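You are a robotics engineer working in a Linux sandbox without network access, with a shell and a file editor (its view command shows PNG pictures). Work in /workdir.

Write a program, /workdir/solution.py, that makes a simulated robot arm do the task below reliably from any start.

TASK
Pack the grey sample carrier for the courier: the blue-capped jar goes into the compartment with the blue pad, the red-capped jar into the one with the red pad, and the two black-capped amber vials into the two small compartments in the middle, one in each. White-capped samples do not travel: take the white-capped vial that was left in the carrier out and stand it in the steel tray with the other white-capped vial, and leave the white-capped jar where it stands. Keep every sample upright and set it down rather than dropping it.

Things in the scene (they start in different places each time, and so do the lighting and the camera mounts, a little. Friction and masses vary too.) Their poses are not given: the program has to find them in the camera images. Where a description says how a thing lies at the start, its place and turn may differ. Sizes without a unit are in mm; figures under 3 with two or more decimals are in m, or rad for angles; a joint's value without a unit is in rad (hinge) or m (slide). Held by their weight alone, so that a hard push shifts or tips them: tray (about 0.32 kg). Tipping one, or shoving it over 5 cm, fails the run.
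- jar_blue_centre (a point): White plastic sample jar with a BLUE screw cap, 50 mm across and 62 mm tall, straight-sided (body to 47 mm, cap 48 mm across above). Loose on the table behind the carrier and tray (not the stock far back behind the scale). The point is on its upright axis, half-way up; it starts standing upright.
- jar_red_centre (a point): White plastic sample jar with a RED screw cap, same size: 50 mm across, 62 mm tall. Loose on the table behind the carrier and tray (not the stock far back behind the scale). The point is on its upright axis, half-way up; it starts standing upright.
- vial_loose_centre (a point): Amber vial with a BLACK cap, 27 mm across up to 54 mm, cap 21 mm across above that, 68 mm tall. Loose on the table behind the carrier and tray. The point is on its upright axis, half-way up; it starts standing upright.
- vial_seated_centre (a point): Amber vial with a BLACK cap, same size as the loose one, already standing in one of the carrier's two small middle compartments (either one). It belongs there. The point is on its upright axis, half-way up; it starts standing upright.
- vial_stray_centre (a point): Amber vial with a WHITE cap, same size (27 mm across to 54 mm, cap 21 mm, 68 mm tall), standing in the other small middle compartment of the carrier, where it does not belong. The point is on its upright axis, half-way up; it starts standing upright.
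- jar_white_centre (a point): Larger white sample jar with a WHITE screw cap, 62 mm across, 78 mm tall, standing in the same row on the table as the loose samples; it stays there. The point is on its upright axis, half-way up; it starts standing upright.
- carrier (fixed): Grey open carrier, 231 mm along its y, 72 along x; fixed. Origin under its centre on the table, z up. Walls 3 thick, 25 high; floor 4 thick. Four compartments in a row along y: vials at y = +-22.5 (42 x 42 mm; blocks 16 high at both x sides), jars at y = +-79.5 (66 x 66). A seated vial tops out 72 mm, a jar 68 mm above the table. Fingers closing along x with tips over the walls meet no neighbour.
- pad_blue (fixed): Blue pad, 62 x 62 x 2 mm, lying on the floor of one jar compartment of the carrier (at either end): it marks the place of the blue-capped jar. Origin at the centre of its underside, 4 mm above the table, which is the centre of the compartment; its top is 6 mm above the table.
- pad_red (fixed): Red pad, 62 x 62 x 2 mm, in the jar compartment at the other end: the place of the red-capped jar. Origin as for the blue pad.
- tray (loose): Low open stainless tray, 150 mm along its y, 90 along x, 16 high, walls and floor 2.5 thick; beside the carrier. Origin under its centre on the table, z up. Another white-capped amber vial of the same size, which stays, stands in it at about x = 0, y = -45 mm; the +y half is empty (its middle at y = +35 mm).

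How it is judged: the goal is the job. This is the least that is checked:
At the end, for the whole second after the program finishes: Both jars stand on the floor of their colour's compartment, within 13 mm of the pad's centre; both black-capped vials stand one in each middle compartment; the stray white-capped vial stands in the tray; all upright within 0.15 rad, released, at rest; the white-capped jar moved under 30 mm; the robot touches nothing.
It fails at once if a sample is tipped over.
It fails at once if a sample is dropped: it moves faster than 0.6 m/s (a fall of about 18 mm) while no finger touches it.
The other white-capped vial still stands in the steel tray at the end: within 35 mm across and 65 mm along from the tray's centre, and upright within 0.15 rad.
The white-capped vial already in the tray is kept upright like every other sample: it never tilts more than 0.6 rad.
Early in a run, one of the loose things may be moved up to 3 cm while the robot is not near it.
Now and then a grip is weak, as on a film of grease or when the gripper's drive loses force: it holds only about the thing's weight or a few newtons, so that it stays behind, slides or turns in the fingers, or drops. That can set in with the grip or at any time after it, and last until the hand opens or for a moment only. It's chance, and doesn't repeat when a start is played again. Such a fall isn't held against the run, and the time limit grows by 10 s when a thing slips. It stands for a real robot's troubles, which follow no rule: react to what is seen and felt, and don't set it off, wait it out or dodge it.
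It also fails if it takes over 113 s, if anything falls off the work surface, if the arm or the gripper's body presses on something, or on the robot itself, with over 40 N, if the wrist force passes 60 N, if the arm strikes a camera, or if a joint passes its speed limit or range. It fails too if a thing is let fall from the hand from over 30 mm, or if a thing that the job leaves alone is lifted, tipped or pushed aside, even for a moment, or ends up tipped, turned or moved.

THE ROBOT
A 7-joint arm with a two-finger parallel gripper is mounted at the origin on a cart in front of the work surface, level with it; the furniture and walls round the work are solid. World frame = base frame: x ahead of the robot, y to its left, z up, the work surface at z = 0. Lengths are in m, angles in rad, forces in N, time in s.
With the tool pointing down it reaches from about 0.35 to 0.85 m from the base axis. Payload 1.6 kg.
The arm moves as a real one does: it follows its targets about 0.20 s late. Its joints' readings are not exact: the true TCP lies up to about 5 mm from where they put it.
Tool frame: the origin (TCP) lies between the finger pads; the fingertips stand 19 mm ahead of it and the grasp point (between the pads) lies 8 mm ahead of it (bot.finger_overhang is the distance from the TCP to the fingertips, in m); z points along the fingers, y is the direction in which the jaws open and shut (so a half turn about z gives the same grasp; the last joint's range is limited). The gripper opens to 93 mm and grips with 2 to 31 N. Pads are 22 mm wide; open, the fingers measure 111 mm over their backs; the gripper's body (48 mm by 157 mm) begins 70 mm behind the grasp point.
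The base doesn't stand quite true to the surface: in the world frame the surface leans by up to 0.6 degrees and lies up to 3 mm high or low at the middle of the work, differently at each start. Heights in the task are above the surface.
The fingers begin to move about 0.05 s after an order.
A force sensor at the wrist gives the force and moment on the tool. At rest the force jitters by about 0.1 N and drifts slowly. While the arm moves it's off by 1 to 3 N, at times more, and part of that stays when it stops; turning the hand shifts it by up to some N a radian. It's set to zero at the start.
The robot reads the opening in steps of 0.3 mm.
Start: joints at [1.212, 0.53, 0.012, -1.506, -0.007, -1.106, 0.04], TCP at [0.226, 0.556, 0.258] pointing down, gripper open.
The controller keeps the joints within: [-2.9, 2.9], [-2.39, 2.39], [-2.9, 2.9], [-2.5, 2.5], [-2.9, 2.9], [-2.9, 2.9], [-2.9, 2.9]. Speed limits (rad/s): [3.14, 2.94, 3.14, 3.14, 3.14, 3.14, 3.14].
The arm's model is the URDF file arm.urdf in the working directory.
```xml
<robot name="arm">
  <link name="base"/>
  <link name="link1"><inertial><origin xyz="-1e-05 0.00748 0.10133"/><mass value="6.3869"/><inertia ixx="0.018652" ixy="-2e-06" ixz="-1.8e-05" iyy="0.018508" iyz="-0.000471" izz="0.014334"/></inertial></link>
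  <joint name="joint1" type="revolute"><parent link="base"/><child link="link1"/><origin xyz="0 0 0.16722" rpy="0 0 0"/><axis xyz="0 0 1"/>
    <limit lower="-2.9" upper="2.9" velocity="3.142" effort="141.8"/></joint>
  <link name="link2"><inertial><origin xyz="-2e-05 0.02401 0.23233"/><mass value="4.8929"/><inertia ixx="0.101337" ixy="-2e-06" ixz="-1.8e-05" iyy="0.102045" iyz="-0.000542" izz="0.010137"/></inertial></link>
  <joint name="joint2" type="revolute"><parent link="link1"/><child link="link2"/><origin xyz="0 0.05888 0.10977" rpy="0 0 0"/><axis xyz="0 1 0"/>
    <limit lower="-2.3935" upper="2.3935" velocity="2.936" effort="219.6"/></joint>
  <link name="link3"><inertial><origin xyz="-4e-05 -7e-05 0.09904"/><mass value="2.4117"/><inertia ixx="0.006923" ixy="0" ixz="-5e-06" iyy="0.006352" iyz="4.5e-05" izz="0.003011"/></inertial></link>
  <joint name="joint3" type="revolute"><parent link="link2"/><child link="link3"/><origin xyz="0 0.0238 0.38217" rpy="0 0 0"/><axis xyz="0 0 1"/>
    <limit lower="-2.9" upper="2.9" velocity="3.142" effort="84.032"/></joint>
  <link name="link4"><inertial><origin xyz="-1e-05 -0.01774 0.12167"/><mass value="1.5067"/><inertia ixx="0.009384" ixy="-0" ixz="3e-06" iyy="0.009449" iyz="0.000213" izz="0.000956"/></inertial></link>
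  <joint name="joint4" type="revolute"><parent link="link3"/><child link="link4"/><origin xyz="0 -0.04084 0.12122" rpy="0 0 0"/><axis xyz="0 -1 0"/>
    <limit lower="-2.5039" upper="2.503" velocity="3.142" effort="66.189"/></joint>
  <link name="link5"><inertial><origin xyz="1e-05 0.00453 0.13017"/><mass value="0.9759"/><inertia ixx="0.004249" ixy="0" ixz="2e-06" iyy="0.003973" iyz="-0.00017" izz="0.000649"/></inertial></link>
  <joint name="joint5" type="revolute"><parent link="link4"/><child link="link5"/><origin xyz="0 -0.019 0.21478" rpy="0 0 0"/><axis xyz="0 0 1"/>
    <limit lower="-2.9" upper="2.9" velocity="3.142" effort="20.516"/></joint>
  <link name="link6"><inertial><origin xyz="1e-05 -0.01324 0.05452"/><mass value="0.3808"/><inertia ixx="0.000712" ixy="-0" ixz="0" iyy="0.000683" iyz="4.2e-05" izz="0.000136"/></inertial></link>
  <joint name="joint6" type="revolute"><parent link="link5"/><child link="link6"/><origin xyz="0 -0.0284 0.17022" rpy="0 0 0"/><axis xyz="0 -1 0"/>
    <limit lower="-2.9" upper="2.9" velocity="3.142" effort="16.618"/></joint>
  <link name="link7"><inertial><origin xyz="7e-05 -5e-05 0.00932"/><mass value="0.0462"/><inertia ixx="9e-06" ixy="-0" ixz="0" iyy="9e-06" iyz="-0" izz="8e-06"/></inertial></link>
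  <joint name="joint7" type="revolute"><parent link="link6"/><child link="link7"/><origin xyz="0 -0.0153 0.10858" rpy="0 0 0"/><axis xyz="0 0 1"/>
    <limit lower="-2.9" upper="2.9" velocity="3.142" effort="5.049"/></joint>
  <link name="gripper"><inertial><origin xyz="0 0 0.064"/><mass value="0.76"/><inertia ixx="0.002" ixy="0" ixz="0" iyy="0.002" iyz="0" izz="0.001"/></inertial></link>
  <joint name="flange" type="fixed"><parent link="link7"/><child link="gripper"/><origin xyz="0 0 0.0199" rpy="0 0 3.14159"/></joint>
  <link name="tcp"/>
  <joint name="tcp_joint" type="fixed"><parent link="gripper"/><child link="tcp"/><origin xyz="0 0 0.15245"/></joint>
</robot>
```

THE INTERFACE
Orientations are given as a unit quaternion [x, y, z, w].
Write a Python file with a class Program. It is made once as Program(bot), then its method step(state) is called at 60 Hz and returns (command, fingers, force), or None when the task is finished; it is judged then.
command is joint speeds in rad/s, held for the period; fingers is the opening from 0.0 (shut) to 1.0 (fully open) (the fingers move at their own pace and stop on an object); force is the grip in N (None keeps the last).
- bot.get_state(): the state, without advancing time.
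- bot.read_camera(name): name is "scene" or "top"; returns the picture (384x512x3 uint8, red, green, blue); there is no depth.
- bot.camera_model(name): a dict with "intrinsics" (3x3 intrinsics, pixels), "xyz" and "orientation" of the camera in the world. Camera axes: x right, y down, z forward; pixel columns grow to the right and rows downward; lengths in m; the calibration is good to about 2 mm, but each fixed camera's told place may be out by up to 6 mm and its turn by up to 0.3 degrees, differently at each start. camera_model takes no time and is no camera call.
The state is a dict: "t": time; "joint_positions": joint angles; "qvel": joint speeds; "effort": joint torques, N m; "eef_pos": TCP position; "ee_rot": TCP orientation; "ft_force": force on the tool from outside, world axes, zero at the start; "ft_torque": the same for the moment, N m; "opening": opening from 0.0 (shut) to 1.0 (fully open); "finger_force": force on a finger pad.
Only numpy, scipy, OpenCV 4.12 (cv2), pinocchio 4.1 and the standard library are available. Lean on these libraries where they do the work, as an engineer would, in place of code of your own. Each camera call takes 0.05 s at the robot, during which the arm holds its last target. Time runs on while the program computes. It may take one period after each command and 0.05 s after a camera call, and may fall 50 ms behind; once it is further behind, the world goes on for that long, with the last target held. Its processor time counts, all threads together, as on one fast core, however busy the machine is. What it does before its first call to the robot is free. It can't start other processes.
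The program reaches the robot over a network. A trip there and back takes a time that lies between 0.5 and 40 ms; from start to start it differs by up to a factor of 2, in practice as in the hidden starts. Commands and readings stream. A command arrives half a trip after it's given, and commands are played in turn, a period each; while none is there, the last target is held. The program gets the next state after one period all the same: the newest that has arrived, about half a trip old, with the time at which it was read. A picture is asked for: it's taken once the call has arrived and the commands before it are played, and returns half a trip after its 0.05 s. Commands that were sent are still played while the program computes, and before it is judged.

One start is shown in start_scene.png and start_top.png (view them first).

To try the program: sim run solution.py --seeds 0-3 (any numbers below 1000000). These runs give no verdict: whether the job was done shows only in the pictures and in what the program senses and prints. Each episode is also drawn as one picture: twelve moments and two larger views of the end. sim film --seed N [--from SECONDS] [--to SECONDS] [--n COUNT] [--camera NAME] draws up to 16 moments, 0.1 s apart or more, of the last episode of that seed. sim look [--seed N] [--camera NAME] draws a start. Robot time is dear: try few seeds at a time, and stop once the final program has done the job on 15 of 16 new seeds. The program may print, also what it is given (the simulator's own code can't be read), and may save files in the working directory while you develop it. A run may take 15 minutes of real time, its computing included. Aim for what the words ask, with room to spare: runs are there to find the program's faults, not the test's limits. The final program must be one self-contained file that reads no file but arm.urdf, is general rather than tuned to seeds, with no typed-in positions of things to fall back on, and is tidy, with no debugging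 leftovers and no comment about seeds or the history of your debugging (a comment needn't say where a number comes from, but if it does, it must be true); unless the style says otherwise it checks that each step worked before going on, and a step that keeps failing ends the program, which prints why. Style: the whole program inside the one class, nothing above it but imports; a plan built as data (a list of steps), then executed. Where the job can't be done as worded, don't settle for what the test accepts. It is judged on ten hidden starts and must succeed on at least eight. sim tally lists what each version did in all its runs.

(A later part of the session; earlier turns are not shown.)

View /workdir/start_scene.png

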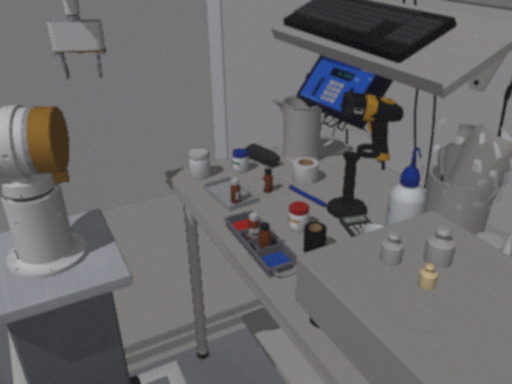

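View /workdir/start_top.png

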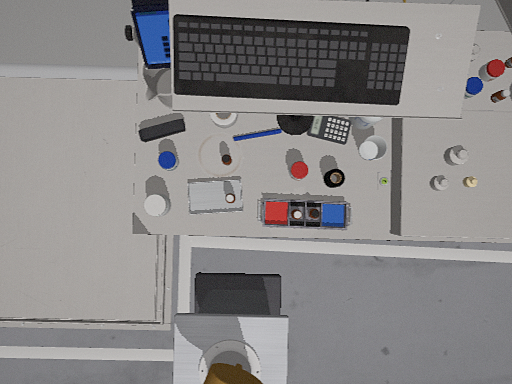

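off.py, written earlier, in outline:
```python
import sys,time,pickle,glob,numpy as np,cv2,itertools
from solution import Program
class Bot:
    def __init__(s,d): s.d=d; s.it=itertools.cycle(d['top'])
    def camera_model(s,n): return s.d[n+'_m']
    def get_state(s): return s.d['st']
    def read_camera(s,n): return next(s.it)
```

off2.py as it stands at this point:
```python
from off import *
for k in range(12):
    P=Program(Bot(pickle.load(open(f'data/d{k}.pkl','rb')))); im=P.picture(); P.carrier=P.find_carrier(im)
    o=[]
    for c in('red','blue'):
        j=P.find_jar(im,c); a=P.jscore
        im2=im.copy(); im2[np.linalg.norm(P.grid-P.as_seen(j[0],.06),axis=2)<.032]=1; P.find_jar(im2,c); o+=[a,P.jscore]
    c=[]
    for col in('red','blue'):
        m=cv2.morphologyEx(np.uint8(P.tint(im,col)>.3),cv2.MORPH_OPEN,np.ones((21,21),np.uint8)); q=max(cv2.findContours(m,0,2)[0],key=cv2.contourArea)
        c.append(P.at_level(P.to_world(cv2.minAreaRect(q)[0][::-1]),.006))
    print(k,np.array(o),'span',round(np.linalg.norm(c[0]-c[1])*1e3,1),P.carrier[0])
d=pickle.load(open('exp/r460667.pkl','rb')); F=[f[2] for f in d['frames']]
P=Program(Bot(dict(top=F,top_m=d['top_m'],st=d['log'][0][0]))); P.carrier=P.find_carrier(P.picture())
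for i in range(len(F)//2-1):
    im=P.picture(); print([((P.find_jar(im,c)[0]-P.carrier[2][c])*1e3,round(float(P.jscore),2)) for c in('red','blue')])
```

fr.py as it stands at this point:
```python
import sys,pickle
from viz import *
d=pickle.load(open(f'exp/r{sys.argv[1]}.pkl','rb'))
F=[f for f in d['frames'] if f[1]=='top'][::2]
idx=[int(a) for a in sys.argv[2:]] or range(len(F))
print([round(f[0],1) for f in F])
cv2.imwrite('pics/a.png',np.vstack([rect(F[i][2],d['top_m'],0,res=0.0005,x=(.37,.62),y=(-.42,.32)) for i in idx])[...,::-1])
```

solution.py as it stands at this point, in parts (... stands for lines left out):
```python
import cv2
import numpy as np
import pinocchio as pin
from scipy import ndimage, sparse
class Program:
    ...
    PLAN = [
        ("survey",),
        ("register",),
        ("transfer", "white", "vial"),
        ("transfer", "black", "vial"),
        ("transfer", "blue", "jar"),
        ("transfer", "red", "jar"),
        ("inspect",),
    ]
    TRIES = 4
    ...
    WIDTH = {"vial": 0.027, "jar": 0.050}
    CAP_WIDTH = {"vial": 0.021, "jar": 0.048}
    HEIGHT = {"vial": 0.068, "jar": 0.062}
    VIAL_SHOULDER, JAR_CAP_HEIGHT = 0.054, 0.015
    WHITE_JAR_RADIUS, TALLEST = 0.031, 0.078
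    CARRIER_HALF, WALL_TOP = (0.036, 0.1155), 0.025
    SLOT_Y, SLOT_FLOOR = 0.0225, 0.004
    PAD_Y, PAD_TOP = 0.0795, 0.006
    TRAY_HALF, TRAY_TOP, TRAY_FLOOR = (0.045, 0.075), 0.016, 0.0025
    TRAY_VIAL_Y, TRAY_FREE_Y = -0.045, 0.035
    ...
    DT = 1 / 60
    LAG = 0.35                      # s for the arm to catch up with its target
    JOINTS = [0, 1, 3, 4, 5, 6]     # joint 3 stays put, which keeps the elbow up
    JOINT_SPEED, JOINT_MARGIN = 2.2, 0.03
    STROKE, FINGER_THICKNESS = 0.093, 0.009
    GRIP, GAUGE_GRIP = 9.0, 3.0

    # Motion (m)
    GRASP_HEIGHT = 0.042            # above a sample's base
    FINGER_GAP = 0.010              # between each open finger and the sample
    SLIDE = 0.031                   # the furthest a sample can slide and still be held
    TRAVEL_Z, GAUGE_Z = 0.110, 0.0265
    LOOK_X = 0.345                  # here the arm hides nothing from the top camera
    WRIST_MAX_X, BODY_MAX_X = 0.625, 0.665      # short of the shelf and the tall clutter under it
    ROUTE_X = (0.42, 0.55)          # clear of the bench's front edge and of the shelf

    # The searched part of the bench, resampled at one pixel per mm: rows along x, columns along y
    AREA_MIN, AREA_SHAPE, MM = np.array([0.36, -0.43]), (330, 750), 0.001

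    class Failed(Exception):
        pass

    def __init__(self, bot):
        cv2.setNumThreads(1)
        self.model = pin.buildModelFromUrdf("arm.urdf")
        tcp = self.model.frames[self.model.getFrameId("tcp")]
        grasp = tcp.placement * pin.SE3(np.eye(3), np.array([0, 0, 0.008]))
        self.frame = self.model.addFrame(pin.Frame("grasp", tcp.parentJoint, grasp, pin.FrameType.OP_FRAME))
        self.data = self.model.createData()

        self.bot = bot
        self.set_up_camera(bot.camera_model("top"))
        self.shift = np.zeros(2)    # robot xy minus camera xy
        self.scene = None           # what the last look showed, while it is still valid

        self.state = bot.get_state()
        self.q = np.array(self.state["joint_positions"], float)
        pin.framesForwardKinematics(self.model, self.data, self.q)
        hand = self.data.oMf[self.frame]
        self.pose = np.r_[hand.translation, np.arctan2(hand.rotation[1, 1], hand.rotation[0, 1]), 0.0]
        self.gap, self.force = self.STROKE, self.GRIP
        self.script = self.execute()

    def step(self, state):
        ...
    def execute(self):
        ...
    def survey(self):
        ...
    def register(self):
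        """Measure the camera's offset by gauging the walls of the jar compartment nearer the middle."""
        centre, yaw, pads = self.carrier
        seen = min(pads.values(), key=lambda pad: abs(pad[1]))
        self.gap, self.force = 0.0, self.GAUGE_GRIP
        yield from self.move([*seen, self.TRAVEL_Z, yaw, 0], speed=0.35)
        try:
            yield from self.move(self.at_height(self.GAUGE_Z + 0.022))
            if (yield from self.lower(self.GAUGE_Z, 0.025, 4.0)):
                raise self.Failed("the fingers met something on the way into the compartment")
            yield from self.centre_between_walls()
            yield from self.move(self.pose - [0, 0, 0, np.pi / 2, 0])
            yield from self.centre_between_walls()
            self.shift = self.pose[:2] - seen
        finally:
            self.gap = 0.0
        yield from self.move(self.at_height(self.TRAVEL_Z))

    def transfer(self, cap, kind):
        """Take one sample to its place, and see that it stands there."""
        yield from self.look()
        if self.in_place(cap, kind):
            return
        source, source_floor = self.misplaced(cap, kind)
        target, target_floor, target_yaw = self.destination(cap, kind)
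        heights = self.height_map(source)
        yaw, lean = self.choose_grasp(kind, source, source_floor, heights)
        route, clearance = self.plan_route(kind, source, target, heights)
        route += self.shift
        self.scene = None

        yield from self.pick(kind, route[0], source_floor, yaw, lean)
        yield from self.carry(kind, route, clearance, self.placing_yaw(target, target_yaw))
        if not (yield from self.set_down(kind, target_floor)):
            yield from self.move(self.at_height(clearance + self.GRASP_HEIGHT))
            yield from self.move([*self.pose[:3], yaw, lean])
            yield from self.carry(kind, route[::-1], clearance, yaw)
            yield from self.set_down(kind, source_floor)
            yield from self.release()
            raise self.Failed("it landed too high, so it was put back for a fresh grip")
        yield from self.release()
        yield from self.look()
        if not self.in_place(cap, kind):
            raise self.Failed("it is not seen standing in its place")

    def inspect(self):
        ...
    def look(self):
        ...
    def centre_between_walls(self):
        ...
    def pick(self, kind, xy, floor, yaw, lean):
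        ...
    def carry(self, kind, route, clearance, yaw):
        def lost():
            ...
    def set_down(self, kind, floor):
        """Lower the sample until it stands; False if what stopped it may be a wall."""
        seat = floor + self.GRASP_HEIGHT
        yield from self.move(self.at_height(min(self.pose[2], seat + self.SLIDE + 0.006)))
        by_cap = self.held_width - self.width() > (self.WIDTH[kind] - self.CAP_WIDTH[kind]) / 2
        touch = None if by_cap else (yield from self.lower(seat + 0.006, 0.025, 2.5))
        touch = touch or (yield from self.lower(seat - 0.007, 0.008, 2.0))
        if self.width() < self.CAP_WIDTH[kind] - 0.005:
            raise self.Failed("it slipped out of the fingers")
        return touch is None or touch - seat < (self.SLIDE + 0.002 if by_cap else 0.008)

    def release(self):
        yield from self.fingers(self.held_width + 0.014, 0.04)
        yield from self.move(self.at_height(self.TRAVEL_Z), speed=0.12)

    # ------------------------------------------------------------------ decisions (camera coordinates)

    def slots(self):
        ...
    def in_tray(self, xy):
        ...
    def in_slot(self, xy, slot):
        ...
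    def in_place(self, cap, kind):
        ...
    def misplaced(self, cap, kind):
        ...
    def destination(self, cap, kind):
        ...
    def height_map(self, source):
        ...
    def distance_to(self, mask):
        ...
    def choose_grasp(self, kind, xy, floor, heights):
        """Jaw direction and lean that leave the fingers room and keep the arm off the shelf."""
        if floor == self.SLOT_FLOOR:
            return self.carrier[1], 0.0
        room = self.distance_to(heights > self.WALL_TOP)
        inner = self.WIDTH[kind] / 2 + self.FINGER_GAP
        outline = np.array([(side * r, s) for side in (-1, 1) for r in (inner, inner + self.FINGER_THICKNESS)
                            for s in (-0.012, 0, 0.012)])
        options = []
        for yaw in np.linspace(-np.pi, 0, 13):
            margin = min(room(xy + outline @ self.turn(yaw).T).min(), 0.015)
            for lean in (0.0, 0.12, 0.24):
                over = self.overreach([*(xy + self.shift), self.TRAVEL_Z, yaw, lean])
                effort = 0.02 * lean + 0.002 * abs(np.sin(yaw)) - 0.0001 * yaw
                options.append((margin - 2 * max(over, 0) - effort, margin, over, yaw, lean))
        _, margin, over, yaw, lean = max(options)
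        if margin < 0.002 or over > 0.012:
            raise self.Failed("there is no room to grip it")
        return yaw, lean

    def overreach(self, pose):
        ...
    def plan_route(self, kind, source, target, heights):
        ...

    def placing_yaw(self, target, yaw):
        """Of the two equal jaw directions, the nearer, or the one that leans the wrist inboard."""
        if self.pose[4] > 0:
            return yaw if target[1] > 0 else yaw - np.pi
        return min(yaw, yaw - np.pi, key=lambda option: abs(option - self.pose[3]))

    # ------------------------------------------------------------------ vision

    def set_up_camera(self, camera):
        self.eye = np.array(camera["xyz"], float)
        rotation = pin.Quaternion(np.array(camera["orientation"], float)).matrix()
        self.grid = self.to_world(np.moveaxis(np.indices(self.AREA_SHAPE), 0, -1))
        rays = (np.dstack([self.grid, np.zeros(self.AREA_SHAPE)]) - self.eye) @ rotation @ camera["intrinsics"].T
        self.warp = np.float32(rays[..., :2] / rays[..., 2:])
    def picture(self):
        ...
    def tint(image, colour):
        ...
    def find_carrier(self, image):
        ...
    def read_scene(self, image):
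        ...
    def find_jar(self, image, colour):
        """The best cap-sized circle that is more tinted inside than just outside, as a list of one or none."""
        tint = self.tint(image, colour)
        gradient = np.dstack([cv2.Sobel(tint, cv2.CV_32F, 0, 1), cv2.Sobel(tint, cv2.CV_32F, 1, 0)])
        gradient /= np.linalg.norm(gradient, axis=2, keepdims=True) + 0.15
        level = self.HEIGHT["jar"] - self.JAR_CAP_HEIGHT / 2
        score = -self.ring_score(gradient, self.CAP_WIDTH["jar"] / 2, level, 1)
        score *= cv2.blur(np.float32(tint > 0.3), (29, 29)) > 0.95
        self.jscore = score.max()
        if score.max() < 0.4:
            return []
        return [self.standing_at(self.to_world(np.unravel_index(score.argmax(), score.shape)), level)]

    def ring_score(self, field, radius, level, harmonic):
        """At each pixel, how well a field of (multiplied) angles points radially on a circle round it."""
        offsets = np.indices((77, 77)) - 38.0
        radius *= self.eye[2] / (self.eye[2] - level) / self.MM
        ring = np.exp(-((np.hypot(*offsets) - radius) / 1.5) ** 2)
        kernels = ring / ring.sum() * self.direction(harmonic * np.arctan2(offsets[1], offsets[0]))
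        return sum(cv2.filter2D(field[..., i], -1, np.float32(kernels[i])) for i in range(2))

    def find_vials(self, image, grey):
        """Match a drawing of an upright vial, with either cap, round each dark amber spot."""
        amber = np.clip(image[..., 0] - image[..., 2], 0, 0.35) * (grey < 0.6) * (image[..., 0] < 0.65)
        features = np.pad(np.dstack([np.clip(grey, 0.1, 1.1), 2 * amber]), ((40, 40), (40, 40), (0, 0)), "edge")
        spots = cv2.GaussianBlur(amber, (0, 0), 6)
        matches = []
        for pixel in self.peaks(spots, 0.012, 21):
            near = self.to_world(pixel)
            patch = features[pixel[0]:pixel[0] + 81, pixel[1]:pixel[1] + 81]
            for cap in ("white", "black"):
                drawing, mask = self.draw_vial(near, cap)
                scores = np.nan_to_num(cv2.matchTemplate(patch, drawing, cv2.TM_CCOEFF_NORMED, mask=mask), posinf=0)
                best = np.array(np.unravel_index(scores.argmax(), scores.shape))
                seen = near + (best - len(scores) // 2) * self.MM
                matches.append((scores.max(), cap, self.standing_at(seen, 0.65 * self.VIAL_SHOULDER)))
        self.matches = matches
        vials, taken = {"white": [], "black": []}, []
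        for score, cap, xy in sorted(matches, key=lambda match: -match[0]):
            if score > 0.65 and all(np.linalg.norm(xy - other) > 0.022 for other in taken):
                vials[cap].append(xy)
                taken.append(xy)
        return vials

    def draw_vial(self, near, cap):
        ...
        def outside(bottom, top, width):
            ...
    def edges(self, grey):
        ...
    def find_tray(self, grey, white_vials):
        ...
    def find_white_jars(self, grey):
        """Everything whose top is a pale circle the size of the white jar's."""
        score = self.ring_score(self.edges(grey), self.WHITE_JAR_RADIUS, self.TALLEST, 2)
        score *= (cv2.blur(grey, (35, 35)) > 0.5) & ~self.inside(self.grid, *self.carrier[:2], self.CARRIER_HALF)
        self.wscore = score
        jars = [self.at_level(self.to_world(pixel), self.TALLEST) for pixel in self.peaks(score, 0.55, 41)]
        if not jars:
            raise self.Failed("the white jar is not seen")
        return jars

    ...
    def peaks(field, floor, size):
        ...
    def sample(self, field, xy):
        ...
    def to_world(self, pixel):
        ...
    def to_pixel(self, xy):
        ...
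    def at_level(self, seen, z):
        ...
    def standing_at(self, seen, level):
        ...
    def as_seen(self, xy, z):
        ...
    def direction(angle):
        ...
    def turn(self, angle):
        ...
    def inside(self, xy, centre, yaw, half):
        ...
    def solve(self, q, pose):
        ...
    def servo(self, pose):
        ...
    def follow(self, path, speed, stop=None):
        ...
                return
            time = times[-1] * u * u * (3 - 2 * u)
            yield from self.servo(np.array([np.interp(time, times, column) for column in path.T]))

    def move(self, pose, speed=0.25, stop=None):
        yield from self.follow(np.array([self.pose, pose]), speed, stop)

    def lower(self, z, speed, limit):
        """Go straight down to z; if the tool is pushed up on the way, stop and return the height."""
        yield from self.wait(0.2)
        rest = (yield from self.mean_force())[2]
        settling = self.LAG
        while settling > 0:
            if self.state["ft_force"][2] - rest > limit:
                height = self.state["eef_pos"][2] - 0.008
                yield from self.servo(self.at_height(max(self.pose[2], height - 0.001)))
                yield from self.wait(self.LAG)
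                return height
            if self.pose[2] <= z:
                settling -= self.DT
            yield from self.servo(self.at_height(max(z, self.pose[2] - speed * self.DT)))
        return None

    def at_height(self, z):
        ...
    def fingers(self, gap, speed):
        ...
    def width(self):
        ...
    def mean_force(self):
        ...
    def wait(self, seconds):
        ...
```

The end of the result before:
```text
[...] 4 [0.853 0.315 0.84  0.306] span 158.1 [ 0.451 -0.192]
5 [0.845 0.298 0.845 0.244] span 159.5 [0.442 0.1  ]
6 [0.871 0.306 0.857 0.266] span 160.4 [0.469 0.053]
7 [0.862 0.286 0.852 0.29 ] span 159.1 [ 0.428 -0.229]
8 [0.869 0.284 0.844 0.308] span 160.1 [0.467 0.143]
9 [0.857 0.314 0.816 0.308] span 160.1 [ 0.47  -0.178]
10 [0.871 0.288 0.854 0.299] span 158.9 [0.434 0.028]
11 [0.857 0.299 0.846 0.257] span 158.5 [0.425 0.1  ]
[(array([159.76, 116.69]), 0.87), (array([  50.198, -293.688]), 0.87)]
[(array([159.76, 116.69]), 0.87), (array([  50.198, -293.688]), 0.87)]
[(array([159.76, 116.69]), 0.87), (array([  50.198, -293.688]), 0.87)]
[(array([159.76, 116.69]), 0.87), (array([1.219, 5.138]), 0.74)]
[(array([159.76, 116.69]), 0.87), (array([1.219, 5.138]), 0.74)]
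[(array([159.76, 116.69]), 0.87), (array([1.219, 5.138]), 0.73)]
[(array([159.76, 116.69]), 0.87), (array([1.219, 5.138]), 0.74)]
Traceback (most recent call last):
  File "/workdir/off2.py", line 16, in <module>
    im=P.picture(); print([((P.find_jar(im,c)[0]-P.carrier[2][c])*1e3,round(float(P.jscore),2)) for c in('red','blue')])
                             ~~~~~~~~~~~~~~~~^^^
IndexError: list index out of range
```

```bash
cd /workdir; cat > off3.py <<'E'
from off import *
def scores(P,im,c):
    t=P.tint(im,c); near=np.linalg.norm(P.grid-P.as_seen(P.carrier[2][c],.06),axis=2)<.012
    o=[]
    for k in (.15,.05):
        g=np.dstack([cv2.Sobel(t, cv2.CV_32F, 0, 1), cv2.Sobel(t, cv2.CV_32F, 1, 0)]); g/=np.linalg.norm(g,axis=2,keepdims=True)+k
        o.append((-P.ring_score(g,.024,.055,1))[near].max())
    o.append(P.ring_score(P.edges(t),.024,.055,2)[near].max())
    o.append(P.ring_score(P.edges(im[...,1].copy()),.024,.055,2)[near].max())
    return np.array(o)
if __name__=='__main__':
  out=[]
  for f in sorted(glob.glob('exp/r*.pkl')):
    d=pickle.load(open(f,'rb')); F=[f[2] for f in d['frames']]
    P=Program(Bot(dict(top=F[:2]+F[-2:],top_m=d['top_m'],st=d['log'][0][0]))); a=P.picture(); P.carrier=P.find_carrier(a); b=P.picture()
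    for c in('red','blue'):
        print(f,c,P.carrier[2][c],scores(P,a,c),scores(P,b,c))
        r,q=np.rint(P.to_pixel(P.carrier[2][c])).astype(int); pad=lambda x:np.pad(x,((50,50),(50,50),(0,0)))[r:r+100,q:q+100]
        out.append(np.vstack([pad(b)*200,pad(np.dstack([P.tint(b,c)]*3))*300]))
  cv2.imwrite('pics/a.png',cv2.resize(np.uint8(np.clip(np.hstack(out),0,255)),None,fx=2,fy=2)[...,::-1])
E
python3 off3.py
```

View /workdir/pics/a.png

```text
exp/r460667.pkl red [0.441 0.047] [0.284 0.306 0.326 0.278] [0.276 0.301 0.728 0.66 ]
exp/r460667.pkl blue [0.461 0.204] [0.237 0.292 0.319 0.331] [0.736 0.808 0.889 0.753]
```

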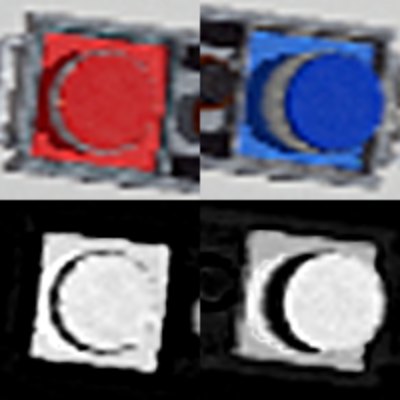

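```bash
cd /workdir; cat > pl.py <<'E'
import sys,pickle,numpy as np
np.set_printoptions(precision=2,suppress=True,linewidth=200)
d=pickle.load(open(f'exp/r{sys.argv[1]}.pkl','rb')); a,b,n=float(sys.argv[2]),float(sys.argv[3]),int(sys.argv[4])
for st,p,g in d['log'][::n]:
    if a<=st['t']<=b: print('%.2f'%st['t'],(p[:3]*1e3).round(1),p[3:],'z %.1f'%(st['eef_pos'][2]*1e3-8),st['ft_force'],'g %.1f w %.1f ff %.1f'%(g*1e3,st['opening']*93,st['finger_force']))
E
python3 pl.py 460667 66 74.2 6; python3 pl.py 460667 55.5 58 4
```

```text
66.00 [593.7 159.7  42. ] [-0.79  0.12] z 47.8 [ 2.2  -0.49  0.4 ] g 70.0 w 69.9 ff 0.0
66.10 [593.7 159.7  42. ] [-0.79  0.12] z 44.3 [ 2.42 -0.43  0.6 ] g 70.0 w 69.9 ff 0.0
66.20 [593.7 159.7  42. ] [-0.79  0.12] z 42.8 [ 1.8  -0.63  0.6 ] g 70.0 w 69.9 ff 0.0
66.30 [593.7 159.7  42. ] [-0.79  0.12] z 42.7 [ 2.11 -0.58  0.85] g 69.9 w 69.9 ff 0.0
66.40 [593.7 159.7  42. ] [-0.79  0.12] z 42.7 [ 2.04 -0.5   1.06] g 63.9 w 69.9 ff 0.0
66.50 [593.7 159.7  42. ] [-0.79  0.12] z 42.7 [ 2.21 -0.64  1.01] g 58.0 w 66.1 ff 0.0
66.60 [593.7 159.7  42. ] [-0.79  0.12] z 42.7 [ 2.19 -0.59  1.05] g 52.0 w 60.3 ff 0.0
66.70 [593.7 159.7  42. ] [-0.79  0.12] z 42.7 [ 2.16 -0.59  1.05] g 46.0 w 54.3 ff 0.0
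66.80 [593.7 159.7  42. ] [-0.79  0.12] z 42.7 [ 2.05 -0.46  1.57] g 42.0 w 49.7 ff 9.0
66.90 [593.7 159.7  42. ] [-0.79  0.12] z 42.6 [ 2.12 -0.39  1.98] g 42.0 w 49.7 ff 9.0
67.00 [593.7 159.7  42. ] [-0.79  0.12] z 42.6 [ 2.03 -0.31  2.8 ] g 42.0 w 49.7 ff 9.0
67.10 [593.7 159.7  42. ] [-0.79  0.12] z 42.5 [ 2.36 -0.47  1.73] g 0.0 w 49.7 ff 9.0
67.20 [593.7 159.7  42.3] [-0.79  0.12] z 42.4 [ 2.33 -0.52  1.74] g 0.0 w 49.7 ff 9.0
67.30 [593.7 159.7  46.7] [-0.79  0.12] z 42.4 [ 2.43 -0.54  1.78] g 0.0 w 49.7 ff 9.0
67.40 [593.7 159.7  54.9] [-0.79  0.12] z 42.5 [ 2.4  -0.42  0.23] g 0.0 w 49.7 ff 9.0
67.50 [593.7 159.7  65.4] [-0.79  0.12] z 45.0 [ 1.73 -0.69 -1.12] g 0.0 w 49.7 ff 9.0
67.60 [593.7 159.7  76.5] [-0.79  0.12] z 51.9 [ 1.57 -0.16 -0.8 ] g 0.0 w 49.5 ff 9.0
67.70 [593.7 159.7  86.7] [-0.79  0.12] z 62.4 [ 1.47 -1.09 -0.27] g 0.0 w 49.5 ff 9.0
67.80 [593.7 159.7  94.4] [-0.79  0.12] z 73.8 [ 2.27 -0.76 -0.57] g 0.0 w 49.5 ff 9.0
67.90 [593.7 159.7  97.9] [-0.79  0.12] z 84.1 [ 1.93 -0.47 -0.59] g 0.0 w 49.5 ff 9.0
68.00 [593.7 159.7  98. ] [-0.79  0.12] z 92.1 [ 1.71 -0.52 -0.17] g 0.0 w 49.5 ff 9.0
68.10 [592.5 159.6  98. ] [-0.79  0.12] z 96.5 [ 1.73 -0.35 -0.41] g 0.0 w 49.5 ff 9.0
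68.20 [587.8 159.2  98. ] [-0.79  0.12] z 97.5 [ 1.71 -0.87 -0.35] g 0.0 w 49.5 ff 9.0
68.30 [580.2 158.7  98. ] [-0.79  0.12] z 97.8 [ 1.97 -0.7  -0.59] g 0.0 w 49.5 ff 9.0
68.40 [569.9 157.8  98. ] [-0.79  0.12] z 97.6 [ 2.14 -0.89 -0.57] g 0.0 w 49.5 ff 9.0
68.50 [557.5 155.7  98. ] [-0.79  0.12] z 97.8 [ 1.93 -0.18  0.15] g 0.0 w 49.5 ff 9.0
68.60 [544.6 149.3  98. ] [-0.79  0.12] z 98.2 [ 2.32 -1.   -0.67] g 0.0 w 49.5 ff 9.0
68.70 [533.8 137.8  98. ] [-0.79  0.12] z 98.5 [ 2.17  0.2  -0.3 ] g 0.0 w 49.5 ff 9.0
68.80 [526.2 122.6  98. ] [-0.79  0.12] z 98.6 [ 2.12 -0.02 -0.33] g 0.0 w 49.5 ff 9.0
68.90 [523.1 105.3  98. ] [-0.79  0.12] z 98.8 [ 1.23  0.05 -0.64] g 0.0 w 49.5 ff 9.0
69.00 [520.6  87.5  98. ] [-0.79  0.12] z 99.0 [ 1.37  0.91 -0.19] g 0.0 w 49.5 ff 9.0
69.10 [514.   70.9  98. ] [-0.79  0.12] z 99.1 [ 1.49 -0.13  0.24] g 0.0 w 49.5 ff 9.0
69.20 [504.9  56.1  98. ] [-0.79  0.12] z 98.9 [ 2.17 -0.66  0.03] g 0.0 w 49.5 ff 9.0
69.30 [492.7  45.4  98. ] [-0.79  0.12] z 98.5 [ 2.16 -0.59 -0.81] g 0.0 w 49.5 ff 9.0
69.40 [477.7  43.1  98. ] [-0.79  0.12] z 98.4 [ 2.15 -0.77 -0.7 ] g 0.0 w 49.5 ff 9.0
69.50 [464.2  43.1  98. ] [-0.79  0.12] z 98.4 [ 2.84 -0.16 -0.56] g 0.0 w 49.5 ff 9.0
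69.60 [452.7  43.3  98. ] [-0.79  0.12] z 98.5 [ 2.12 -1.02 -0.32] g 0.0 w 49.5 ff 9.0
69.70 [443.6  43.7  98. ] [-0.79  0.12] z 98.7 [ 2.1  -0.52  0.47] g 0.0 w 49.5 ff 9.0
69.80 [437.4  44.3  98. ] [-0.79  0.12] z 98.8 [ 2.16 -0.8  -0.38] g 0.0 w 49.5 ff 9.0
69.90 [434.5  44.7  98. ] [-0.79  0.12] z 98.8 [ 2.77 -0.55  0.72] g 0.0 w 49.5 ff 9.0
70.00 [434.3  44.7  98. ] [-0.77  0.12] z 98.6 [ 2.29  0.11 -0.38] g 0.0 w 49.5 ff 9.0
70.10 [434.3  44.7  98. ] [-0.69  0.12] z 98.5 [ 2.41 -0.25 -0.55] g 0.0 w 49.5 ff 9.0
70.20 [434.3  44.7  98. ] [-0.58  0.12] z 98.4 [ 2.66 -0.99 -0.17] g 0.0 w 49.5 ff 9.0
70.30 [434.3  44.7  98. ] [-0.44  0.12] z 98.3 [ 1.31 -0.19 -0.02] g 0.0 w 49.5 ff 9.0
70.40 [434.3  44.7  98. ] [-0.31  0.12] z 98.4 [ 0.81  0.19 -0.49] g 0.0 w 49.5 ff 9.0
70.50 [434.3  44.7  98. ] [-0.2   0.12] z 98.4 [ 0.25  0.82 -0.15] g 0.0 w 49.5 ff 9.0
70.60 [434.3  44.7  98. ] [-0.13  0.12] z 98.3 [ 0.58 -0.34 -0.1 ] g 0.0 w 49.5 ff 9.0
70.70 [434.3  44.7  97.2] [-0.12  0.12] z 98.2 [-1.46  0.65 -0.23] g 0.0 w 49.5 ff 9.0
70.80 [434.3  44.7  92.5] [-0.12  0.12] z 98.1 [-1.83  0.19 -0.07] g 0.0 w 49.5 ff 9.0
70.90 [434.3  44.7  87. ] [-0.12  0.12] z 97.2 [-0.91  0.4  -0.63] g 0.0 w 49.5 ff 9.0
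71.00 [434.3  44.7  85. ] [-0.12  0.12] z 94.1 [-2.04  0.07 -0.42] g 0.0 w 49.5 ff 9.0
71.10 [434.3  44.7  85. ] [-0.12  0.12] z 89.5 [-1.55  0.74 -0.19] g 0.0 w 49.5 ff 9.0
71.20 [434.3  44.7  85. ] [-0.12  0.12] z 86.2 [-1.64  0.4  -1.16] g 0.0 w 49.5 ff 9.0
71.30 [434.3  44.7  84.2] [-0.12  0.12] z 85.4 [-1.7   0.14 -0.46] g 0.0 w 49.5 ff 9.0
71.40 [434.3  44.7  81.7] [-0.12  0.12] z 85.4 [-1.58  0.28 -0.  ] g 0.0 w 49.5 ff 9.0
71.50 [434.3  44.7  79.2] [-0.12  0.12] z 84.9 [-1.55  0.24  0.22] g 0.0 w 49.5 ff 9.0
71.60 [434.3  44.7  76.7] [-0.12  0.12] z 83.1 [-1.83  0.32  0.11] g 0.0 w 49.5 ff 9.0
71.70 [434.3  44.7  74.2] [-0.12  0.12] z 80.4 [-1.78  0.1  -0.3 ] g 0.0 w 49.5 ff 9.0
71.80 [434.3  44.7  71.7] [-0.12  0.12] z 77.7 [-2.01  0.12 -0.3 ] g 0.0 w 49.5 ff 9.0
71.90 [434.3  44.7  69.2] [-0.12  0.12] z 75.2 [-1.81 -0.16  0.27] g 0.0 w 49.5 ff 9.0
72.00 [434.3  44.7  66.7] [-0.12  0.12] z 72.8 [-1.72 -0.14  0.11] g 0.0 w 49.5 ff 9.0
72.10 [434.3  44.7  64.2] [-0.12  0.12] z 70.3 [-1.21  0.24  0.24] g 0.0 w 49.5 ff 9.0
72.20 [434.3  44.7  61.7] [-0.12  0.12] z 67.8 [-1.48  0.66 -0.47] g 0.0 w 49.5 ff 9.0
72.30 [434.3  44.7  59.2] [-0.12  0.12] z 65.3 [-1.93  0.71 -0.44] g 0.0 w 49.5 ff 9.0
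72.40 [434.3  44.7  56.7] [-0.12  0.12] z 62.8 [-1.14 -0.14 -0.81] g 0.0 w 49.5 ff 9.0
72.50 [434.3  44.7  54.2] [-0.12  0.12] z 60.3 [-1.36  0.16 -0.15] g 0.0 w 49.5 ff 9.0
72.60 [434.3  44.7  54. ] [-0.12  0.12] z 57.8 [-1.63  0.   -0.01] g 0.0 w 49.5 ff 9.0
72.70 [434.3  44.7  54. ] [-0.12  0.12] z 55.6 [-2.14  0.32  0.09] g 0.0 w 49.5 ff 9.0
72.80 [434.3  44.7  54. ] [-0.12  0.12] z 54.6 [-1.71 -0.   -0.15] g 0.0 w 49.5 ff 9.0
72.90 [434.3  44.7  54. ] [-0.12  0.12] z 54.5 [-1.82  0.63 -0.16] g 0.0 w 49.5 ff 9.0
73.00 [434.3  44.7  54. ] [-0.12  0.12] z 54.5 [-1.62  0.46 -0.38] g 0.0 w 49.5 ff 9.0
73.10 [434.3  44.7  54. ] [-0.12  0.12] z 54.5 [-1.61  0.52 -0.17] g 0.0 w 49.5 ff 9.0
73.20 [434.3  44.7  53.7] [-0.12  0.12] z 54.5 [-1.67  0.51 -0.2 ] g 0.0 w 49.5 ff 9.0
73.30 [434.3  44.7  52.9] [-0.12  0.12] z 54.4 [-1.71  0.46 -0.17] g 0.0 w 49.5 ff 9.0
73.40 [434.3  44.7  52.1] [-0.12  0.12] z 54.1 [-1.95 -0.06 -0.25] g 0.0 w 49.5 ff 9.0
73.50 [434.3  44.7  52.9] [-0.12  0.12] z 53.7 [-1.7  -0.6   9.54] g 0.0 w 49.5 ff 9.0
73.60 [434.3  44.7  52.9] [-0.12  0.12] z 53.6 [-1.55 -0.6   9.62] g 0.0 w 49.5 ff 9.0
73.70 [434.3  44.7  52.9] [-0.12  0.12] z 53.6 [-1.57 -0.52  9.78] g 0.0 w 49.5 ff 9.0
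73.80 [434.3  44.7  52.9] [-0.12  0.12] z 53.6 [-1.69 -0.56  9.77] g 49.5 w 49.5 ff 9.0
73.90 [434.3  44.7  52.9] [-0.12  0.12] z 53.6 [-1.6  -0.64  9.8 ] g 53.4 w 49.5 ff 9.0
74.00 [434.3  44.7  52.9] [-0.12  0.12] z 53.4 [-1.54  0.3   0.74] g 57.2 w 52.0 ff 0.0
74.10 [434.3  44.7  52.9] [-0.12  0.12] z 53.2 [-1.72  0.13  0.88] g 61.1 w 55.8 ff 0.0
74.20 [434.3  44.7  52.9] [-0.12  0.12] z 53.1 [-1.74  0.18  0.87] g 63.7 w 59.6 ff 0.0
55.52 [453.6 202.5  63.8] [-0.12  0.  ] z 70.0 [-1.51  0.01 -0.96] g 0.0 w 49.7 ff 9.0
55.59 [453.6 202.5  62.1] [-0.12  0.  ] z 68.3 [-1.38  0.05 -1.77] g 0.0 w 49.7 ff 9.0
55.66 [453.6 202.5  60.4] [-0.12  0.  ] z 66.7 [-1.62 -0.17 -1.24] g 0.0 w 49.7 ff 9.0
55.73 [453.6 202.5  58.8] [-0.12  0.  ] z 65.0 [-1.43 -0.14 -1.28] g 0.0 w 49.7 ff 9.0
55.79 [453.6 202.5  57.1] [-0.12  0.  ] z 63.3 [-2.    0.16 -1.63] g 0.0 w 49.7 ff 9.0
55.86 [453.6 202.5  55.4] [-0.12  0.  ] z 61.7 [-2.12  0.67 -1.26] g 0.0 w 49.7 ff 9.0
55.92 [453.6 202.5  54. ] [-0.12  0.  ] z 60.0 [-1.79  0.03 -1.75] g 0.0 w 49.7 ff 9.0
55.99 [453.6 202.5  54. ] [-0.12  0.  ] z 58.4 [-1.52  0.12 -0.87] g 0.0 w 49.7 ff 9.0
56.06 [453.6 202.5  54. ] [-0.12  0.  ] z 56.7 [-1.59  0.26 -1.03] g 0.0 w 49.7 ff 9.0
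56.12 [453.6 202.5  54. ] [-0.12  0.  ] z 55.5 [-1.8   0.11 -1.74] g 0.0 w 49.7 ff 9.0
56.19 [453.6 202.5  54. ] [-0.12  0.  ] z 54.8 [-1.94 -0.14 -2.06] g 0.0 w 49.7 ff 9.0
56.26 [453.6 202.5  54. ] [-0.12  0.  ] z 54.6 [-1.66  0.03 -1.77] g 0.0 w 49.7 ff 9.0
56.33 [453.6 202.5  54. ] [-0.12  0.  ] z 54.6 [-1.74  0.07 -1.74] g 0.0 w 49.7 ff 9.0
56.39 [453.6 202.5  54. ] [-0.12  0.  ] z 54.6 [-1.61  0.15 -1.62] g 0.0 w 49.7 ff 9.0
56.46 [453.6 202.5  54. ] [-0.12  0.  ] z 54.6 [-1.69  0.12 -1.62] g 0.0 w 49.7 ff 9.0
56.52 [453.6 202.5  54. ] [-0.12  0.  ] z 54.6 [-1.59 -0.01 -1.57] g 0.0 w 49.7 ff 9.0
56.59 [453.6 202.5  53.9] [-0.12  0.  ] z 54.6 [-1.51  0.08 -1.48] g 0.0 w 49.7 ff 9.0
56.66 [453.6 202.5  53.3] [-0.12  0.  ] z 54.6 [-1.59  0.15 -1.61] g 0.0 w 49.7 ff 9.0
56.73 [453.6 202.5  52.8] [-0.12  0.  ] z 54.5 [-1.64  0.09 -1.31] g 0.0 w 49.7 ff 9.0
56.79 [453.6 202.5  52.3] [-0.12  0.  ] z 54.3 [-1.78  0.16 -1.32] g 0.0 w 49.7 ff 9.0
56.86 [453.6 202.5  51.7] [-0.12  0.  ] z 54.0 [-1.92 -0.03 -1.27] g 0.0 w 49.7 ff 9.0
56.92 [453.6 202.5  51.2] [-0.12  0.  ] z 53.5 [-1.58  0.2  -1.27] g 0.0 w 49.7 ff 9.0
56.99 [453.6 202.5  50.7] [-0.12  0.  ] z 52.9 [-2.08  0.29 -0.98] g 0.0 w 49.7 ff 9.0
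57.06 [453.6 202.5  50.1] [-0.12  0.  ] z 52.3 [-1.85  0.67 -0.93] g 0.0 w 49.7 ff 9.0
57.12 [453.6 202.5  49.6] [-0.12  0.  ] z 51.8 [-1.82  0.47 -1.12] g 0.0 w 49.7 ff 9.0
57.19 [453.6 202.5  49.1] [-0.12  0.  ] z 51.3 [-1.68  0.3  -1.31] g 0.0 w 49.7 ff 9.0
57.26 [453.6 202.5  48.5] [-0.12  0.  ] z 50.8 [-1.92  0.29 -1.16] g 0.0 w 49.7 ff 9.0
57.33 [453.6 202.5  49.3] [-0.12  0.  ] z 50.3 [-2.03  0.41  1.08] g 0.0 w 49.7 ff 9.0
57.39 [453.6 202.5  49.3] [-0.12  0.  ] z 50.2 [-3.95  0.86 12.14] g 0.0 w 49.7 ff 9.0
57.46 [453.6 202.5  49.3] [-0.12  0.  ] z 50.1 [-3.57  0.29 11.94] g 0.0 w 49.7 ff 9.0
57.52 [453.6 202.5  49.3] [-0.12  0.  ] z 50.2 [-3.45  0.4  11.91] g 0.0 w 49.7 ff 9.0
57.59 [453.6 202.5  49.3] [-0.12  0.  ] z 50.1 [-3.58  0.34 11.9 ] g 0.0 w 49.7 ff 9.0
57.66 [453.6 202.5  49.3] [-0.12  0.  ] z 50.1 [-3.59  0.25 11.93] g 0.0 w 49.7 ff 9.0
57.73 [453.6 202.5  49.3] [-0.12  0.  ] z 50.2 [-3.59  0.35 11.92] g 51.0 w 49.7 ff 9.0
57.79 [453.6 202.5  49.3] [-0.12  0.  ] z 50.2 [-3.56  0.26 12.01] g 53.5 w 49.7 ff 9.0
57.86 [453.6 202.5  49.3] [-0.12  0.  ] z 50.0 [-1.53  0.43  0.11] g 56.1 w 51.0 ff 0.0
57.92 [453.6 202.5  49.3] [-0.12  0.  ] z 49.8 [-1.67  0.38 -0.11] g 58.6 w 53.5 ff 0.0
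57.99 [453.6 202.5  49.3] [-0.12  0.  ] z 49.7 [-1.59  0.63 -0.16] g 61.2 w 55.8 ff 0.0
```

```bash
cd /workdir; cat > ed.py <<'E'
s=open('solution.py').read()
def rep(a,b):
    global s
    assert s.count(a)==1,(s.count(a),a)
    s=s.replace(a,b)
def between(a,b,new):
    global s
    i=s.index(a); j=s.index(b,i); s=s[:i]+new+s[j:]
def save():
    open('solution.py','w').write(s); open('dev.py','w').write(s+open('dbg.txt').read())
E
python3 - <<'E'
d=open('dbg.txt').read()
d=d.replace("shift=s.shift","fix=s.correction").replace("s.say('shift',s.shift*1e3)","s.say('shift',s.correction*1e3)").replace("s.put=s.pose[:2]-s.shift","s.put=2*s.pose[:2]-s.to_robot(s.pose[:2])")
d=d.replace("def lower(s,z,speed,limit):","def lower(s,*a,**k):").replace("super().lower(z,speed,limit)","super().lower(*a,**k)")
d=d.replace("key=np.linalg.norm)); s.put","key=np.linalg.norm),'js %.2f'%s.jscore); s.put")
open('dbg.txt','w').write(d)
exec(open('ed.py').read())
between('        """The best cap-sized','        score *= cv2.blur(np.float32(tint','''        """The best cap-sized circle round a patch of the colour, as a list of one or none."""
        tint = self.tint(image, colour)
        level = self.HEIGHT["jar"] - self.JAR_CAP_HEIGHT / 2
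        score = self.circle_score(tint, self.CAP_WIDTH["jar"] / 2, level)
''')
rep("if score.max() < 0.4:","if score.max() < 0.5:")
between("    def ring_score","    def find_vials",'''    def circle_score(self, channel, radius, level):
        """At each pixel, how well the edges round it trace a circle that lies at the given height."""
        offsets = np.indices((77, 77)) - 38.0
        radius *= self.eye[2] / (self.eye[2] - level) / self.MM
        ring = np.exp(-((np.hypot(*offsets) - radius) / 1.5) ** 2)
        kernels = ring / ring.sum() * self.direction(2 * np.arctan2(offsets[1], offsets[0]))
        edges = self.edges(channel)
        return sum(cv2.filter2D(edges[..., i], -1, np.float32(kernels[i])) for i in range(2))

''')
rep("self.ring_score(self.edges(grey), self.WHITE_JAR_RADIUS, self.TALLEST, 2)","self.circle_score(grey, self.WHITE_JAR_RADIUS, self.TALLEST)")
rep("        self.shift = np.zeros(2)    # robot xy minus camera xy\n","""        self.equations = np.c_[np.diag(self.MM / self.CORRECTION_SPREAD), np.zeros(5)]
        self.correction = np.zeros(5)
""")
rep("    class Failed","""    # Expected size of each term that corrects camera xy to robot xy: shift (2), turn, scale, stretch in y
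    CORRECTION_SPREAD = np.array([0.02, 0.02, 0.005, 0.005, 0.008])

    class Failed""")
rep("            self.shift = self.pose[:2] - seen\n","            self.learn(self.terms(seen), self.pose[:2] - seen)\n")
rep("        route += self.shift\n","        route = self.to_robot(route)\n")
rep("[*(xy + self.shift), self.TRAVEL_Z","[*self.to_robot(xy), self.TRAVEL_Z")
rep('''        yield from self.release()
        yield from self.look()
        if not self.in_place(cap, kind):
            raise self.Failed("it is not seen standing in its place")
''','''        carried_over = np.outer(self.direction(self.pose[3] + np.pi / 2), self.direction(yaw + np.pi / 2))
        yield from self.release()
        yield from self.look()
        if not self.in_place(cap, kind):
            raise self.Failed("it is not seen standing in its place")

        # The jaws centred the sample one way; the other way, its offset at the pick was carried over.
        landed = min(self.scene[cap], key=lambda xy: np.linalg.norm(xy - target))
        if kind == "vial" and np.linalg.norm(landed - target) < 0.01:
            self.learn(self.terms(landed) - carried_over @ self.terms(source),
                       route[-1] - landed - carried_over @ (route[0] - source))
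''')
rep("    # ------------------------------------------------------------------ vision\n",'''    # ------------------------------------------------------------------ camera to robot

    def terms(self, xy):
        x, y = xy - self.eye[:2]
        return np.array([[1, 0, -y, x, 0], [0, 1, x, y, y]])

    def learn(self, terms, offset):
        """Add the measurement terms @ correction = offset, and refit."""
        self.equations = np.vstack([self.equations, np.c_[terms, offset]])
        self.correction = np.linalg.lstsq(self.equations[:, :-1], self.equations[:, -1], rcond=None)[0]

    def to_robot(self, xy):
        return np.apply_along_axis(lambda point: point + self.terms(point) @ self.correction, -1, xy)

    # ------------------------------------------------------------------ vision
''')
between("        touch = None if by_cap","    def release",'''        touch = yield from self.lower(seat - 0.010, 0.025, 2.2, creep_below=np.inf if by_cap else seat + 0.009)
        if self.width() < self.CAP_WIDTH[kind] - 0.005:
            raise self.Failed("it slipped out of the fingers")
        return touch is None or touch - seat < (self.SLIDE + 0.004 if by_cap else 0.013)

''')
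rep("def lower(self, z, speed, limit):","def lower(self, z, speed, limit, creep_below=0.0):")
rep("            yield from self.servo(self.at_height(max(z, self.pose[2] - speed * self.DT)))","""            drop = (self.CREEP if self.pose[2] < creep_below else speed) * self.DT
            yield from self.servo(self.at_height(max(z, self.pose[2] - drop)))""")
rep("    TRAVEL_Z, GAUGE_Z","    CREEP = 0.008                   # m/s where a touch is expected\n    TRAVEL_Z, GAUGE_Z")
save()
E
python3 off2.py 2>&1 | head -24; sim run dev.py --seeds 1-4
```

```text
0 [0.982 0.325 0.969 0.323] span 160.1 [0.451 0.125]
1 [0.975 0.326 0.975 0.306] span 158.8 [ 0.446 -0.18 ]
2 [0.975 0.324 0.972 0.331] span 159.8 [ 0.431 -0.279]
3 [0.976 0.356 0.974 0.308] span 160.1 [0.443 0.105]
4 [0.972 0.308 0.975 0.324] span 158.1 [ 0.451 -0.192]
5 [0.974 0.322 0.978 0.337] span 159.5 [0.442 0.1  ]
6 [0.978 0.328 0.976 0.329] span 160.4 [0.469 0.053]
7 [0.98  0.338 0.978 0.345] span 159.1 [ 0.428 -0.229]
8 [0.977 0.311 0.977 0.323] span 160.1 [0.467 0.143]
9 [0.979 0.326 0.978 0.324] span 160.1 [ 0.47  -0.178]
10 [0.978 0.33  0.981 0.332] span 158.9 [0.434 0.028]
11 [0.978 0.363 0.979 0.317] span 158.5 [0.425 0.1  ]
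[(array([159.76, 116.69]), 0.98), (array([  50.198, -293.688]), 0.97)]
[(array([159.76, 116.69]), 0.98), (array([  50.198, -293.688]), 0.97)]
[(array([159.76, 116.69]), 0.98), (array([  50.198, -293.688]), 0.97)]
[(array([159.76, 116.69]), 0.98), (array([0.262, 4.181]), 0.89)]
[(array([159.76, 115.73]), 0.98), (array([0.262, 4.181]), 0.88)]
[(array([159.76, 116.69]), 0.98), (array([0.262, 4.181]), 0.88)]
[(array([159.76, 115.73]), 0.98), (array([0.262, 3.223]), 0.89)]
[(array([-0.546,  2.126]), 0.73), (array([0.262, 4.181]), 0.88)]
[(array([-0.546,  2.126]), 0.73), (array([0.262, 4.181]), 0.88)]
[(array([-0.546,  2.126]), 0.73), (array([0.262, 4.181]), 0.89)]
seed 1: ran (81.67 s, 1.05 s of it while the program computed)
  peaks (forces smoothed over 0.04 s; joint_speed as a share of its limit): {'wrist_N': 16.65, 'joint_speed': 0.65}
  printed:
    id 471507
      16.7 shift [-1.1 -6.9  0.   0.   0.1]
      22.6 pick vial [ 446.6 -208.5] yaw 0.11 lean 0.00 w 26.8
      30.4 set True carry z 0.098 touch 0.2 w 26.8
      33.5    seen-put white [-0.6  3.4] js 0.97
      38.2 pick vial [584.8 -12.2] yaw 0.00 lean 0.00 w 26.8
      44.9 set True carry z 0.098 touch 2.5 w 26.8
      48.1    seen-put black [-1.  1.] js 0.97
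      53.0 pick jar [561.3  53.2] yaw 0.00 lean 0.00 w 49.7
      60.5 set True carry z 0.098 touch 2.0 w 49.7
      63.6    seen-put blue [-1.  -0.4] js 0.98
      69.2 pick jar [503.7 217.8] yaw 0.00 lean 0.00 w 49.7
      76.8 set True carry z 0.098 touch 1.9 w 49.7
      80.0    seen-put red [-2.2 -3.4] js 0.75
    The carrier is packed.
seed 2: ran (74.48 s, 0.98 s of it while the program computed)
  peaks (forces smoothed over 0.04 s; joint_speed as a share of its limit): {'wrist_N': 17.35, 'joint_speed': 0.62}
  printed:
    id 444026
      14.3 shift [-8.4 -2.4  0.  -0.  -0. ]
      19.9 pick vial [437.6 128.9] yaw -0.10 lean 0.00 w 26.8
      27.1 set True carry z 0.098 touch -1.2 w 26.8
      30.1    seen-put white [-0.2 -5.1] js 0.97
      35.0 pick vial [547.1  89.4] yaw 0.00 lean 0.00 w 26.8
      40.7 set True carry z 0.098 touch 1.3 w 26.8
      43.7    seen-put black [0.8 1.3] js 0.97
      48.8 pick jar [ 530.6 -194. ] yaw 0.00 lean 0.00 w 49.5
      55.2 set True carry z 0.098 touch 2.8 w 49.5
      58.2    seen-put blue [ 0.1 -5.5] js 0.97
      62.9 pick jar [581.8 -46.6] yaw 0.00 lean 0.00 w 49.5
      69.7 set True carry z 0.098 touch 2.6 w 49.5
      72.8    seen-put red [-1.  -0.8] js 0.78
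    The carrier is packed.
seed 3: ran (102.49 s, 1.21 s of it while the program computed)
  peaks (forces smoothed over 0.04 s; joint_speed as a share of its limit): {'wrist_N': 16.31, 'joint_speed': 0.58}
  printed:
    id 447957
    13.0 s, register: the compartment walls did not gauge consistently
      29.8 shift [-4.9  6.9 -0.1 -0.1 -0.2]
      35.4 pick vial [ 427.6 -252.3] yaw 0.02 lean 0.00 w 26.5
      43.1 set True carry z 0.098 touch 2.0 w 26.5
      46.2    seen-put white [-0.7  5.8] js 0.97
      50.9 pick vial [516.7 238.6] yaw 0.00 lean 0.00 w 26.8
      59.8 set True carry z 0.098 touch -1.1 w 26.8
      63.0    seen-put black [-0.6  4. ] js 0.98
      68.0 pick jar [528.8  58.7] yaw 0.00 lean 0.00 w 49.5
    68.8 s, transfer blue jar: it slipped out of the fingers
      75.5 pick jar [527.8  58.7] yaw 0.00 lean 0.00 w 49.5
      82.6 set True carry z 0.098 touch -0.8 w 49.5
      85.7    seen-put blue [-1.2  0.5] js 0.98
      90.3 pick jar [ 573.8 -122. ] yaw 0.00 lean 0.00 w 49.5
      97.6 set True carry z 0.098 touch -1.2 w 49.5
      100.7    seen-put red [2.5 2.4] js 0.54
    The carrier is packed.
seed 4: ran (79.25 s, 1.04 s of it while the program computed)
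  peaks (forces smoothed over 0.04 s; joint_speed as a share of its limit): {'wrist_N': 17.42, 'joint_speed': 0.65}
  printed:
    id 470400
      14.3 shift [ 1.4 -3.1  0.  -0.  -0. ]
      19.9 pick vial [442.3  76.1] yaw -0.11 lean 0.00 w 26.8
      26.3 set True carry z 0.098 touch 0.4 w 26.8
      29.4    seen-put white [-0.4 -2.9] js 0.97
      34.5 pick vial [545.1 146.3] yaw 0.00 lean 0.00 w 26.8
      40.2 set True carry z 0.098 touch 1.6 w 26.8
      43.2    seen-put black [1.1 2. ] js 0.97
      47.8 pick jar [509.5 -28.3] yaw 0.00 lean 0.00 w 49.7
      53.3 set True carry z 0.098 touch 1.0 w 49.7
      56.3    seen-put blue [-0.   0.3] js 0.98
      61.0 pick jar [533.9  65.1] yaw 0.00 lean 0.00 w 49.7
    61.8 s, transfer red jar: it slipped out of the fingers
      68.5 pick jar [537.8  65.1] yaw 0.00 lean 0.00 w 49.7
      74.5 set True carry z 0.098 touch 0.9 w 49.7
      77.6    seen-put red [-0.8  0.2] js 0.77
    The carrier is packed.
seed 1 drawn, picture: /workdir/pics/film_19_1.png
seed 2 drawn, picture: /workdir/pics/film_19_2.png
seed 3 drawn, picture: /workdir/pics/film_19_3.png
seed 4 drawn, picture: /workdir/pics/film_19_4.png
4 run
```

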